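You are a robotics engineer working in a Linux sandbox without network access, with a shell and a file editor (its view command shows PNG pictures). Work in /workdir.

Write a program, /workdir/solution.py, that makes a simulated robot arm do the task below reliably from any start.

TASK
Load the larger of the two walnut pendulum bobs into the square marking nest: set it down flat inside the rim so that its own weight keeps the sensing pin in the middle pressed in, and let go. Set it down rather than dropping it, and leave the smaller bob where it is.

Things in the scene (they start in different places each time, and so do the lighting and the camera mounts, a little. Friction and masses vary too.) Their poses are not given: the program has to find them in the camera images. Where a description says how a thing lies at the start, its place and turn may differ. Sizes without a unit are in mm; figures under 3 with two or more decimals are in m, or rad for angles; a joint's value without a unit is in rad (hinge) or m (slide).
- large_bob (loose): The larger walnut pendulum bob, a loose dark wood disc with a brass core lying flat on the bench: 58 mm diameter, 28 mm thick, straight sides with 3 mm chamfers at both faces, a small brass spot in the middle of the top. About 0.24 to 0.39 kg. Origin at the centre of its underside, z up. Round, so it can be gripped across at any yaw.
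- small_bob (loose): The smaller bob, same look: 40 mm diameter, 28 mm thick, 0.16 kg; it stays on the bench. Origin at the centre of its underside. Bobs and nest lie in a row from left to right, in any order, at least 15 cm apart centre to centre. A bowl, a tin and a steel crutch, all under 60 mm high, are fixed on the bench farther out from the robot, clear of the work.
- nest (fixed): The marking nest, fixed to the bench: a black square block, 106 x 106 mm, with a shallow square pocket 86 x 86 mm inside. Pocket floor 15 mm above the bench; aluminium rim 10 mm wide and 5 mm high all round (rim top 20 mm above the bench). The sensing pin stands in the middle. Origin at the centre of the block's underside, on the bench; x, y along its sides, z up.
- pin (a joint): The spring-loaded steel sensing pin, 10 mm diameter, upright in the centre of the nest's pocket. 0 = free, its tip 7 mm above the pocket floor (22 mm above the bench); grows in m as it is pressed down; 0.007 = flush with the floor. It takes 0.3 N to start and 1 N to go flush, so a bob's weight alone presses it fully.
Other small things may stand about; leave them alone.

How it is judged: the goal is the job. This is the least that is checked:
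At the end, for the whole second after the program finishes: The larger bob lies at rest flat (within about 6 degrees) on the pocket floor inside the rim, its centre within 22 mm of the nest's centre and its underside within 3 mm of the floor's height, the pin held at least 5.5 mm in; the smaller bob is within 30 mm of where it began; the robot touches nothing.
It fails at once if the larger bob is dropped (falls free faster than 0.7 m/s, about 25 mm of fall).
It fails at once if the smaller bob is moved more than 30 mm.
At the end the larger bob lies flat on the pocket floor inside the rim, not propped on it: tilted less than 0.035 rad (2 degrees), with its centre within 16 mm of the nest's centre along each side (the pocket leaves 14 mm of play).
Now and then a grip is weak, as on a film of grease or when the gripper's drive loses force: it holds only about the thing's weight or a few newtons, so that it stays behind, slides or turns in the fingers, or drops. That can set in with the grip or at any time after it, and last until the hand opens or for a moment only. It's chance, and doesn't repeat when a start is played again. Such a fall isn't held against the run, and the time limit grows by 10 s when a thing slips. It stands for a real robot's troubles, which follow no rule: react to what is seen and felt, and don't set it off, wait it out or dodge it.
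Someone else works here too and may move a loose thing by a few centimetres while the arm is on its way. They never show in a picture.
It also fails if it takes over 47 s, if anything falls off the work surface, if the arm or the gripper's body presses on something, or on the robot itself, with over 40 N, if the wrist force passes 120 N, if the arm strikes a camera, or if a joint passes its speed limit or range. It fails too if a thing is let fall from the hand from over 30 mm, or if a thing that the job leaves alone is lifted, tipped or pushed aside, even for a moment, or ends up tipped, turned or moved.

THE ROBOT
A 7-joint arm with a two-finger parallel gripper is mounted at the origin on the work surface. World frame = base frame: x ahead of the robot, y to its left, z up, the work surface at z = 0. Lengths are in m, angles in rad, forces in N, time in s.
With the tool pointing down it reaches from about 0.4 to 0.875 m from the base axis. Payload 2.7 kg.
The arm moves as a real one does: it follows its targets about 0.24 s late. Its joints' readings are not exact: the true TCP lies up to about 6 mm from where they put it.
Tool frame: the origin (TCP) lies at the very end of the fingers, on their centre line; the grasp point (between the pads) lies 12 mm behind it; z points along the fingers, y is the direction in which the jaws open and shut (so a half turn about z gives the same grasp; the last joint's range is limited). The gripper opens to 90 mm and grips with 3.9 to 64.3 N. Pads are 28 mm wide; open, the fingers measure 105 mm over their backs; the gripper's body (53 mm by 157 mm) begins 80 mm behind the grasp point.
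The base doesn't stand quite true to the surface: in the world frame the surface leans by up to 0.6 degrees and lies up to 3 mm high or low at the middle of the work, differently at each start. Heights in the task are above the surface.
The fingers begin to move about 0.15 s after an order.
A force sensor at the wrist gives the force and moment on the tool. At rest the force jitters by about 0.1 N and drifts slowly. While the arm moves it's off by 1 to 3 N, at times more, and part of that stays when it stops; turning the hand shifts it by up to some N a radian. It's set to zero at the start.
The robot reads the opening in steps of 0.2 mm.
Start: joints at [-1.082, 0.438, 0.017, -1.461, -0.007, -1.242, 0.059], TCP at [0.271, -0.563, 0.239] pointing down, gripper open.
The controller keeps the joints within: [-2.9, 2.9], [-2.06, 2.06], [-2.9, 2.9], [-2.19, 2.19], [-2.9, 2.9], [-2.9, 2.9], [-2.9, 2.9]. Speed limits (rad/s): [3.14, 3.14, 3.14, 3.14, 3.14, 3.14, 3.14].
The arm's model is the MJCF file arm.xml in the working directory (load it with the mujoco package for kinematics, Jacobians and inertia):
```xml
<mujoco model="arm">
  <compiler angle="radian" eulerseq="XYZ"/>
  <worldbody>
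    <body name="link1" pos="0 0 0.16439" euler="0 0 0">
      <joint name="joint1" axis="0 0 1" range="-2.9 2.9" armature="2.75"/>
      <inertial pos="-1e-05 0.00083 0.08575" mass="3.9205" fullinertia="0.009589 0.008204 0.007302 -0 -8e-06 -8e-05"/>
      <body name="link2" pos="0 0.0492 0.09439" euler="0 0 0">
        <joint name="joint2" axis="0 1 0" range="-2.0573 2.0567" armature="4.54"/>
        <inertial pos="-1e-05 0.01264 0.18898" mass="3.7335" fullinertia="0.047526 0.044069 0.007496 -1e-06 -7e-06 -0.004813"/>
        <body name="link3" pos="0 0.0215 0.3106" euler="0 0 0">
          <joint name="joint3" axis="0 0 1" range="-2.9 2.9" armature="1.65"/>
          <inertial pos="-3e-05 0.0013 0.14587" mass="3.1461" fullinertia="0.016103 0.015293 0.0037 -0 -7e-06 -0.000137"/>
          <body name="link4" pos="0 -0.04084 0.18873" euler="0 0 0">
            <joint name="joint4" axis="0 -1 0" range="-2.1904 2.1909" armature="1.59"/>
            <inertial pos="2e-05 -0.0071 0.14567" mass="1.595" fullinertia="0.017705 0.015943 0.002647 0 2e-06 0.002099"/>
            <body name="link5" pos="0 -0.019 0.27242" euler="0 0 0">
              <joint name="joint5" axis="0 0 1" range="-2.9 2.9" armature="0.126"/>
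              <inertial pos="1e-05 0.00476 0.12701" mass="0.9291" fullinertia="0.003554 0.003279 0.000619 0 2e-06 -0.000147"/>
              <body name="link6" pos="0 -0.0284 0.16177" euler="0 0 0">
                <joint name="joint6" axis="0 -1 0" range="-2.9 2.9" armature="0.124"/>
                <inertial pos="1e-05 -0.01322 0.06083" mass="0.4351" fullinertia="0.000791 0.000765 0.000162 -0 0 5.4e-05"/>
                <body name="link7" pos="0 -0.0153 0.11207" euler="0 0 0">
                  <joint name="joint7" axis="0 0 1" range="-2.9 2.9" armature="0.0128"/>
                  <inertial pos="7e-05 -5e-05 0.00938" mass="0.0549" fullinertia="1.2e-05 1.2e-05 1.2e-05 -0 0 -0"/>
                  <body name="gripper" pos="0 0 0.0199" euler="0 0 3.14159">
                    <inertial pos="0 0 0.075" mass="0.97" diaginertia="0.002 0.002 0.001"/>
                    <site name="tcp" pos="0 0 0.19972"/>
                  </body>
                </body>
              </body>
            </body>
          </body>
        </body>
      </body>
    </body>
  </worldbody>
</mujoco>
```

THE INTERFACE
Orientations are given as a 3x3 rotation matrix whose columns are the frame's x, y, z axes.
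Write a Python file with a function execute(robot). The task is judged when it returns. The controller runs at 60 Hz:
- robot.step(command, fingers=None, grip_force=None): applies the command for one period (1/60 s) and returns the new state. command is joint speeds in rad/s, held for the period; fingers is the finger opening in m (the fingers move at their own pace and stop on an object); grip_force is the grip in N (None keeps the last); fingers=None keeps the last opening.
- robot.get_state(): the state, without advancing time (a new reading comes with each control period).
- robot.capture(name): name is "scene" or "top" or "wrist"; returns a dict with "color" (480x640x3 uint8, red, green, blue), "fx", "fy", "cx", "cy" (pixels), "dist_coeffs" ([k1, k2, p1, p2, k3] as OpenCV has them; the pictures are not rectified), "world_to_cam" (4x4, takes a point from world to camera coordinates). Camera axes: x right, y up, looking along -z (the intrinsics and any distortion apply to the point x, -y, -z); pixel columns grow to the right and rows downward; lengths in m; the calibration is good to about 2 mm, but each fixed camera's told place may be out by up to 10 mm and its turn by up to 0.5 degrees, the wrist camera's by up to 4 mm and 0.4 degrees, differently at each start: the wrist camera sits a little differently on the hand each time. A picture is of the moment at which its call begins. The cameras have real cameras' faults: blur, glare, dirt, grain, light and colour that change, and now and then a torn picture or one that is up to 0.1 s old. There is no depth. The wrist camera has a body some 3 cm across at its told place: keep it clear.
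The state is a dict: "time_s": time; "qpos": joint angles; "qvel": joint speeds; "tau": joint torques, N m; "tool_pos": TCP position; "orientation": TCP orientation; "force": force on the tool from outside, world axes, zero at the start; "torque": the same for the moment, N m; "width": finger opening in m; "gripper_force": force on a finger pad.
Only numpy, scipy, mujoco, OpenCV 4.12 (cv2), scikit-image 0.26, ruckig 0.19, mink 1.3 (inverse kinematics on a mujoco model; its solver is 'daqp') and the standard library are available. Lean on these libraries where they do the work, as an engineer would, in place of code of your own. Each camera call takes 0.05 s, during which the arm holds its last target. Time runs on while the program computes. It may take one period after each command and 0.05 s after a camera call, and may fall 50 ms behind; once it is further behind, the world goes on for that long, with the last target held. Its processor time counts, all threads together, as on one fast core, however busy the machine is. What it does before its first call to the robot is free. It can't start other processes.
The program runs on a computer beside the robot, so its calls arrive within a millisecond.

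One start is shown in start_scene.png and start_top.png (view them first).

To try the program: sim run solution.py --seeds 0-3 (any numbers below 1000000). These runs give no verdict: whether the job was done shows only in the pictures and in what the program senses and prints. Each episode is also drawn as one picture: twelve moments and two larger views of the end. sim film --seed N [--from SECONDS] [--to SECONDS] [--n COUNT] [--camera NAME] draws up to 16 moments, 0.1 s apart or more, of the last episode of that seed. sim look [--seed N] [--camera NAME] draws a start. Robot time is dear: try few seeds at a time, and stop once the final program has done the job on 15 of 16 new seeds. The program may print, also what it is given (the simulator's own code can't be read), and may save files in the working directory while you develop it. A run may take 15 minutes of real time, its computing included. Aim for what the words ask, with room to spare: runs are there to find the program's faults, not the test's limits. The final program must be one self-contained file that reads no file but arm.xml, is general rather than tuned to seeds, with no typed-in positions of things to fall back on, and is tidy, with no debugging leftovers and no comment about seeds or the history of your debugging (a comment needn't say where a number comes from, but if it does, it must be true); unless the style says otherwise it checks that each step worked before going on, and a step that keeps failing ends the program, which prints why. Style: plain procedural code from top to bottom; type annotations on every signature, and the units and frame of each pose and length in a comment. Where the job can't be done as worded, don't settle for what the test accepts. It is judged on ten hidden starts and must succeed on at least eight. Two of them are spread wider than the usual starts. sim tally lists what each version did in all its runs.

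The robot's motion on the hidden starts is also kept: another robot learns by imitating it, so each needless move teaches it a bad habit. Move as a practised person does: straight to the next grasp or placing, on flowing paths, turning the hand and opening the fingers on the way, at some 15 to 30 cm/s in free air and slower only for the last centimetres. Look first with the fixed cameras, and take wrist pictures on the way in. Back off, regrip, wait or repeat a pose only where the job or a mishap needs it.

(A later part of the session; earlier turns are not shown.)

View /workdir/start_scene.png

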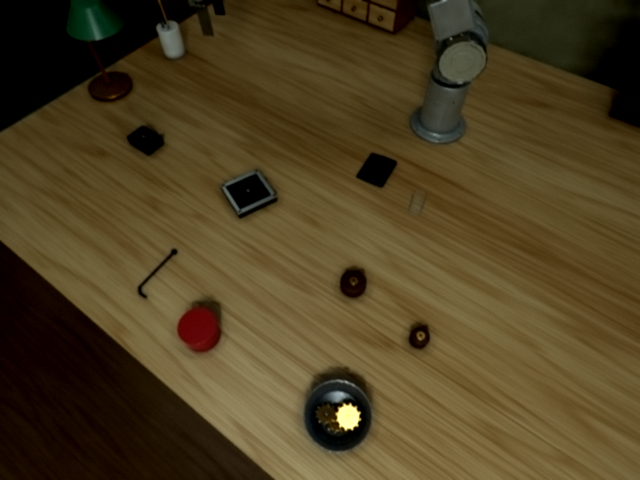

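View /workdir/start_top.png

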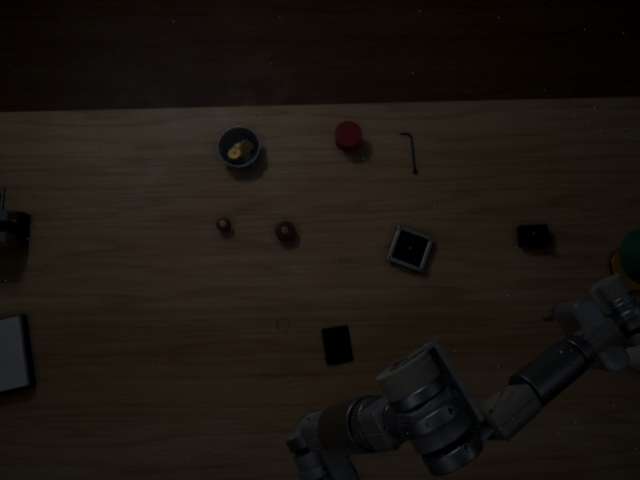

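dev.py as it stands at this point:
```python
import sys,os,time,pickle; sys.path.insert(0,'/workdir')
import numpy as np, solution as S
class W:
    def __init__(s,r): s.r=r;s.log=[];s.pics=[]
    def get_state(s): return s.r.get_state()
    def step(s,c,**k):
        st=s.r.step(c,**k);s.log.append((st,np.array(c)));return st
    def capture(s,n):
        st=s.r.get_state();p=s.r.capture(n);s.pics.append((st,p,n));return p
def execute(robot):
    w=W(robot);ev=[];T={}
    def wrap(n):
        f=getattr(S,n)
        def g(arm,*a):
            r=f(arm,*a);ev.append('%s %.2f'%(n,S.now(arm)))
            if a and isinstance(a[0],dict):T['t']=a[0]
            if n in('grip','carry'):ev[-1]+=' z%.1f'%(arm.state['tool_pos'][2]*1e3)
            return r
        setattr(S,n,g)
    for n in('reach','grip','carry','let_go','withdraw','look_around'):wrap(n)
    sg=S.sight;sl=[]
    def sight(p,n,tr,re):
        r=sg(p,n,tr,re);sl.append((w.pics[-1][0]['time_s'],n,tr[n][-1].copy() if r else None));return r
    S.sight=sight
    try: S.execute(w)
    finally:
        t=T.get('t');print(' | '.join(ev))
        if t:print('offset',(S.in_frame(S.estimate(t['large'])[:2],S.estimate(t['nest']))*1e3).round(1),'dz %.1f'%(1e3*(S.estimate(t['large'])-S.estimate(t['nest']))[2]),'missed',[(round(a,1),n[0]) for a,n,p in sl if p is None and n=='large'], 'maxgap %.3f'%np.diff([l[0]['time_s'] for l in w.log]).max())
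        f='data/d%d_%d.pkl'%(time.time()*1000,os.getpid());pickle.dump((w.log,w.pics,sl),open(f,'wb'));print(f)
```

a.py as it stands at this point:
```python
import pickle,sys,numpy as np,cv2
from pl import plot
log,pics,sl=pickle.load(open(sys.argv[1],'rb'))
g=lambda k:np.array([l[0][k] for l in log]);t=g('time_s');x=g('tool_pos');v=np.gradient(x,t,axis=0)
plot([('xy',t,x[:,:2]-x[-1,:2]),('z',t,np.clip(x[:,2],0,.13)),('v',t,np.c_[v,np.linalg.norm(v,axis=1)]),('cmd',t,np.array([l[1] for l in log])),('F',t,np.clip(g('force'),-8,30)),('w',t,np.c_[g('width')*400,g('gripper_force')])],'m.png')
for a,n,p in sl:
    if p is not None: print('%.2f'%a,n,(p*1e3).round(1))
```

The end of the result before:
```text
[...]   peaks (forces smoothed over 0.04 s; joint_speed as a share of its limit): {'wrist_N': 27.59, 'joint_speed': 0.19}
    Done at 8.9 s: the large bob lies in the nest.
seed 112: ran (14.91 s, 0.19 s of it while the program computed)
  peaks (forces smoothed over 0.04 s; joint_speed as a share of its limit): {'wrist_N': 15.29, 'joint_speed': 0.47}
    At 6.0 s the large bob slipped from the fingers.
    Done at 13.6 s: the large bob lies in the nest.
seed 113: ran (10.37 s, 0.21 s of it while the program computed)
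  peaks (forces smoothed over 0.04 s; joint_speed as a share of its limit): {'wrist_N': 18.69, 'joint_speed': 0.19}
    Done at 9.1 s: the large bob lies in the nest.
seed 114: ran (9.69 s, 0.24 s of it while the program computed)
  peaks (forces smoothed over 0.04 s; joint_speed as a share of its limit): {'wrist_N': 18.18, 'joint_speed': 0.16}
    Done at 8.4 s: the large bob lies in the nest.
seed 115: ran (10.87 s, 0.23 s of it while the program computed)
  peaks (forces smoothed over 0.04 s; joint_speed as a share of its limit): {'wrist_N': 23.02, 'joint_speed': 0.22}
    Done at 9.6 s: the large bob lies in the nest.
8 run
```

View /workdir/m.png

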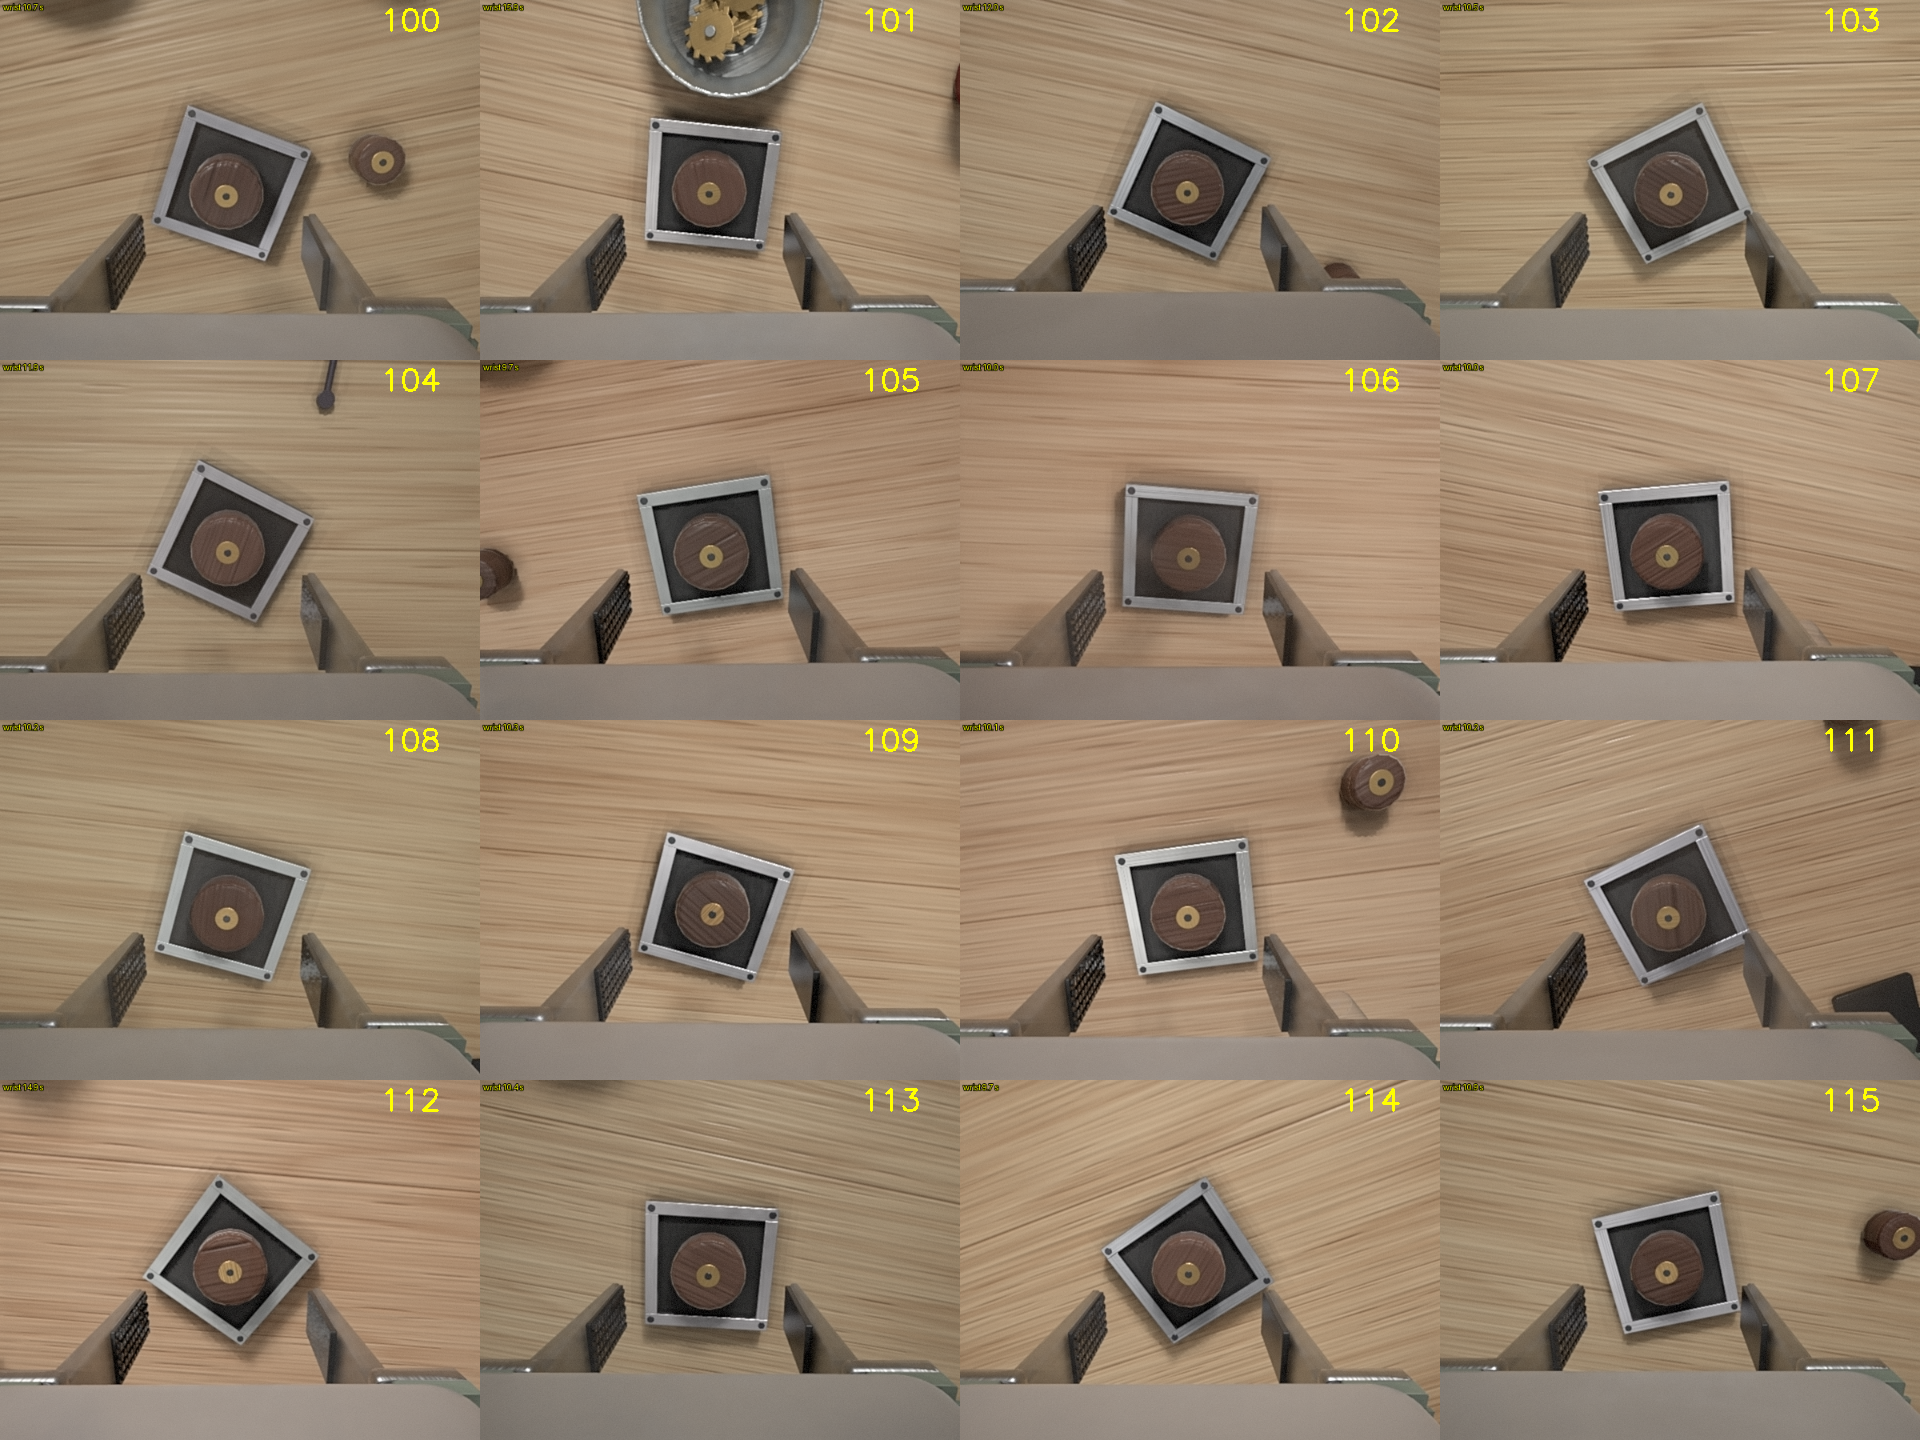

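```bash
cd /workdir; grep -E "seed (100|101|102|112) drawn" r1.txt r2.txt; python - <<'E'
import re,cv2,numpy as np
t=open('r1.txt').read()+open('r2.txt').read()
I=[cv2.imread(re.search(r'seed %d drawn, picture: (\S+)'%s,t).group(1))[:675] for s in(100,101,102,112)]
cv2.imwrite('m.png',np.vstack([np.hstack(I[:2]),np.hstack(I[2:])]))
E
sim run dev.py --seeds 102 | tee r3.txt;  python a.py $(grep -o 'data/d.*pkl' r3.txt) >/dev/null; mv m.png m3.png;  python - <<'E'
import re,cv2,numpy as np
t=open('/workdir/r1.txt').read()+open('/workdir/r2.txt').read()
I=[cv2.imread(re.search(r'seed %d drawn, picture: (\S+)'%s,t).group(1))[:675] for s in(100,101,102,112)]
cv2.imwrite('/workdir/m.png',np.vstack([np.hstack(I[:2]),np.hstack(I[2:])]))
E
```

View /workdir/m.png

View /workdir/m3.png

```text
r1.txt:seed 100 drawn, picture: /workdir/pics/film_51_100.png
r1.txt:seed 101 drawn, picture: /workdir/pics/film_51_101.png
r1.txt:seed 102 drawn, picture: /workdir/pics/film_51_102.png
r2.txt:seed 112 drawn, picture: /workdir/pics/film_59_112.png
seed 102: ran (12.3 s, 0.2 s of it while the program computed)
  peaks (forces smoothed over 0.04 s; joint_speed as a share of its limit): {'wrist_N': 19.08, 'joint_speed': 0.18}; upsets: ['large_bob was moved 26 mm at 3.7 s']
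  printed:
    Done at 11.0 s: the large bob lies in the nest.
    reach 5.20 | grip 5.67 z11.5 | carry 9.53 z24.3 | let_go 9.77 | withdraw 11.00
    offset [ 0.5 -2.3] dz 13.8 missed [] maxgap 0.067
    data/d1799215537692_1974.pkl
seed 102 drawn, picture: /workdir/pics/film_60_102.png
1 run
```

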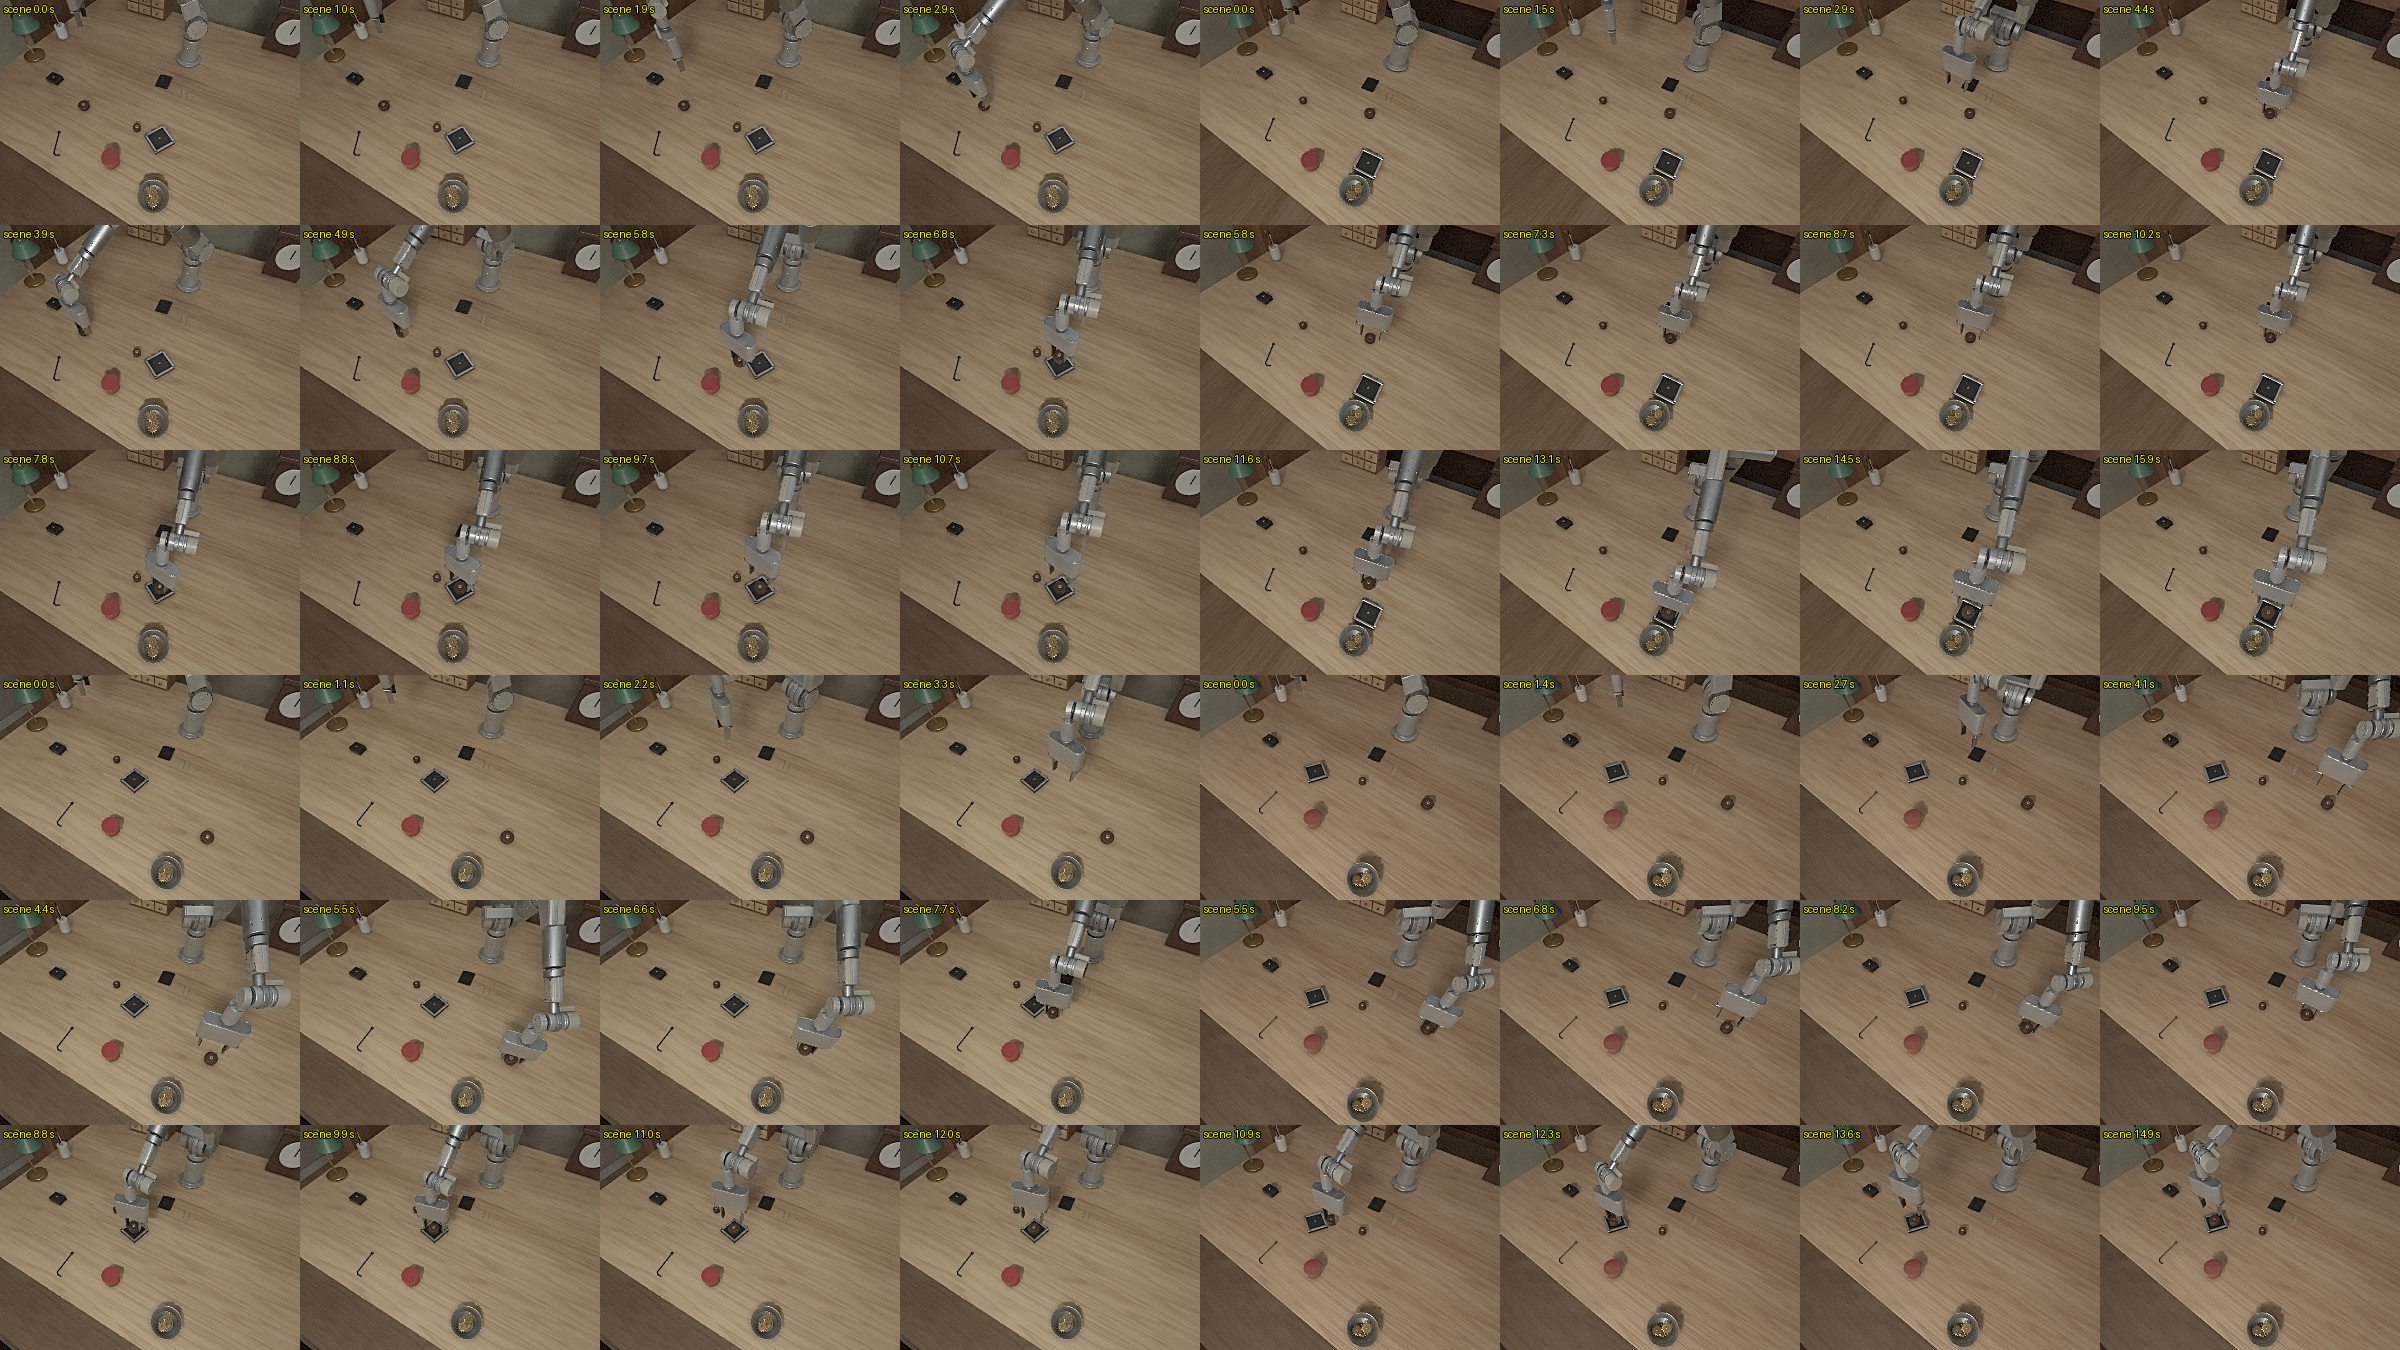

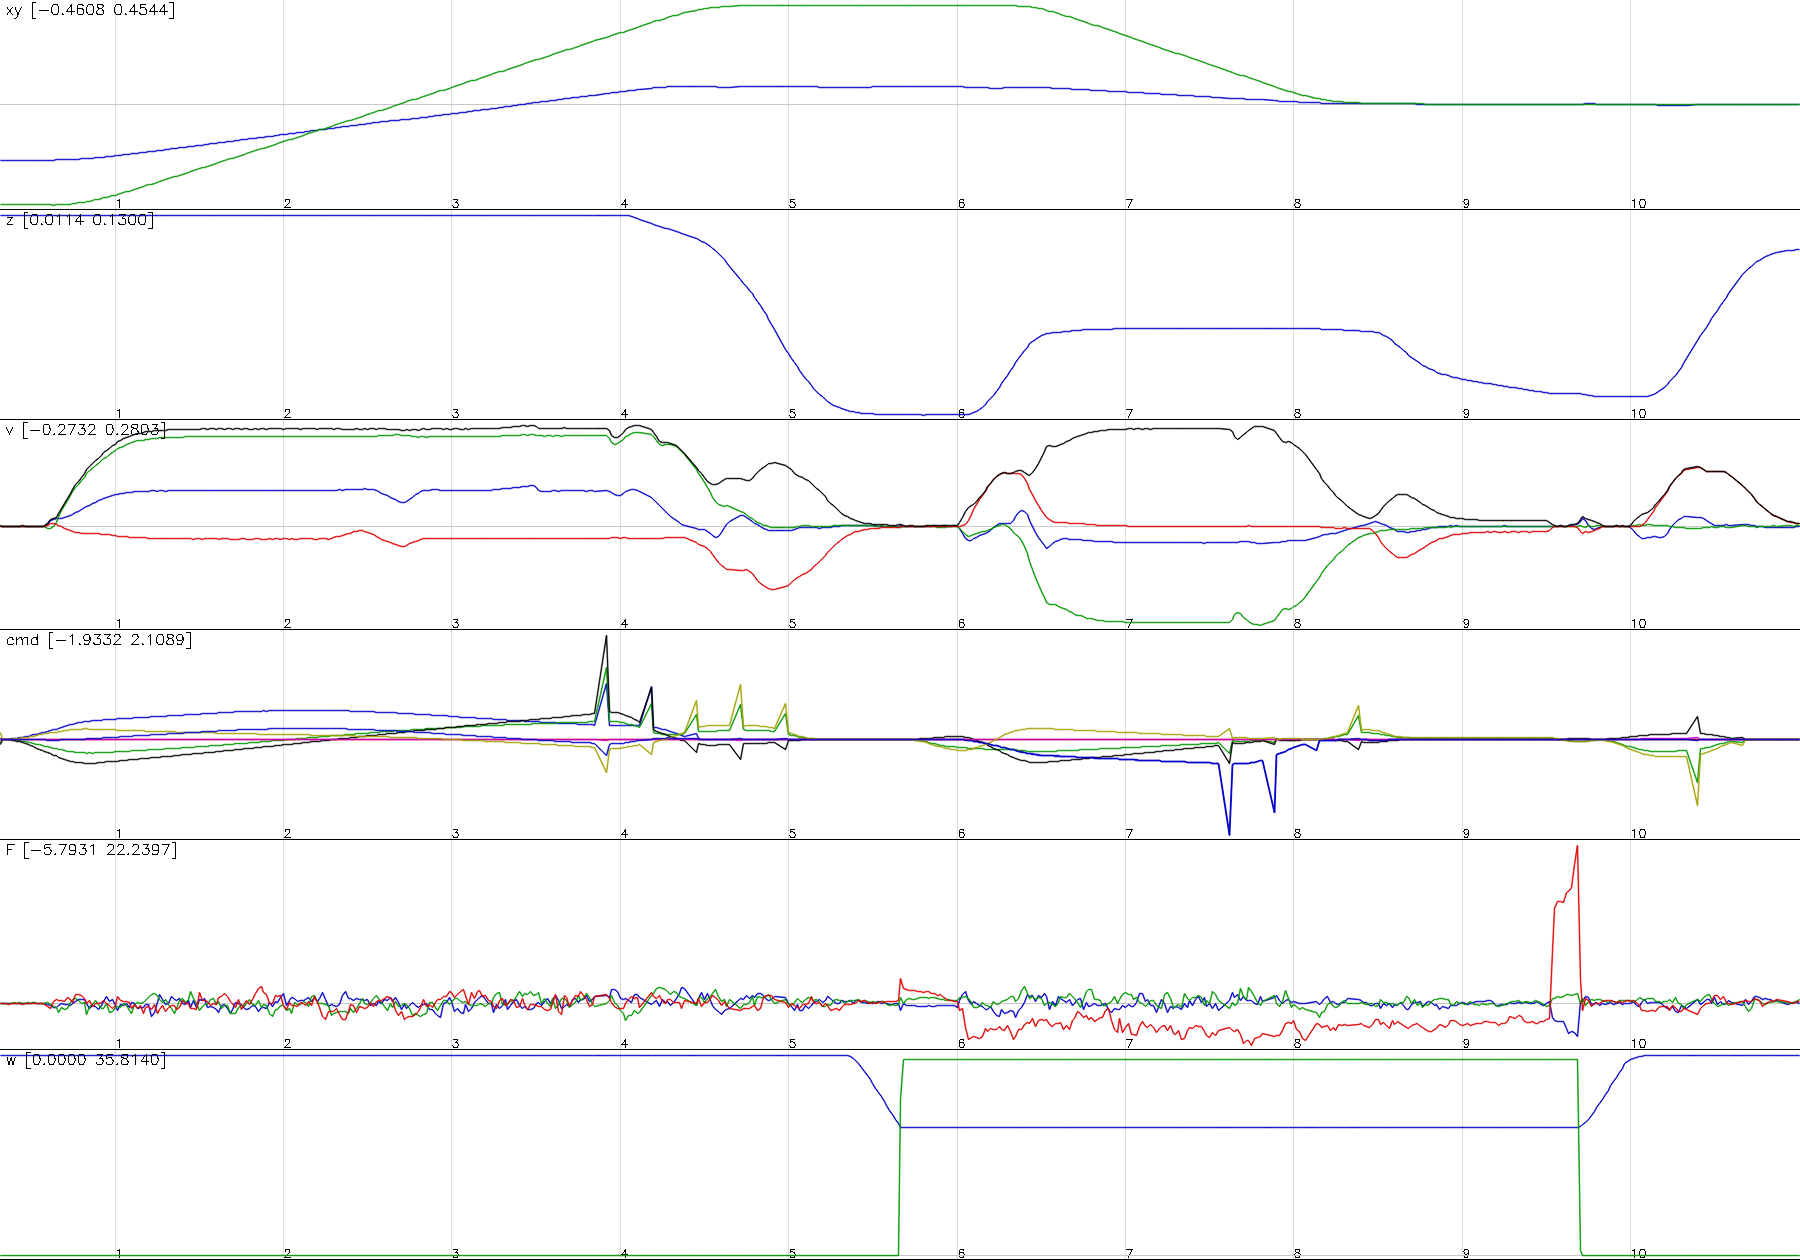

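```bash
cd /workdir; sim run dev.py --seeds 112 | tee r4.txt; python a.py $(grep -o 'data/d.*pkl' r4.txt) | head -12; python - <<'E'
import pickle,glob,numpy as np
o=[]
for f in sorted(glob.glob('/workdir/data/d*.pkl')):
    log,_,_=pickle.load(open(f,'rb'));F=np.array([l[0]['force'][2] for l in log]);gf=np.array([l[0]['gripper_force'] for l in log])
    pb=np.array([F[max(0,i-1):i+1].mean()-np.median(F[max(0,i-29):i+1]) for i in range(len(F))])
    e=np.nonzero(gf>10)[0][-1];c=e-20+np.argmax(pb[e-20:]>4);o.append(round(pb[c-40:c-3].max(),1))
print(np.array(o))
q=np.array([l[0]['qpos'] for l in log]);x=np.array([l[0]['tool_pos'] for l in log]);print(np.hypot(x[:,0],x[:,1]).min(),q.min(0).round(2),q.max(0).round(2))
E
```

View /workdir/m.png

```text
seed 112: ran (12.06 s, 0.19 s of it while the program computed)
  peaks (forces smoothed over 0.04 s; joint_speed as a share of its limit): {'wrist_N': 14.97, 'joint_speed': 0.47}
  printed:
    Done at 10.8 s: the large bob lies in the nest.
    reach 4.94 | grip 5.41 z10.3 | carry 9.32 z28.7 | let_go 9.56 | withdraw 10.76
    offset [ 3.  -1.2] dz 13.1 missed [] maxgap 0.067
    data/d1799215569885_3265.pkl
seed 112 drawn, picture: /workdir/pics/film_61_112.png
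1 run
3.58 large [394.  326.4  -6.1   0. ]
3.58 small [471.5 -10.1 -16.1   0. ]
3.84 large [393.5 326.8  -7.4   0. ]
4.11 large [393.5 326.3  -7.3   0. ]
4.38 large [392.5 326.1  -9.2   0. ]
4.64 large [394.1 325.8  -5.5   0. ]
7.83 nest [ 572.9 -242.7    3.6  989.9]
8.09 nest [ 5.717e+02 -2.454e+02 -2.000e-01  9.874e+02]
8.36 nest [ 571.7 -246.2   -3.   987.9]
10.12 nest [ 572.  -246.5    1.4  996.7]
10.12 large [ 574.2 -244.4   12.3    0. ]
10.39 nest [ 5.719e+02 -2.462e+02 -4.000e-01  9.928e+02]
[0.9 0.7 1.3 1.  1.  0.9 0.6 1.1 0.9 0.9 1.  0.6 0.7 0.9 0.5 0.6 0.6 0.9
 0.6 0.3 0.9 0.9]
0.3527632289686246 [-1.08  0.02 -0.28 -2.17 -0.01 -1.24 -0.43] [ 0.74  0.65  0.02 -1.46  0.02 -0.64  0.68]
```

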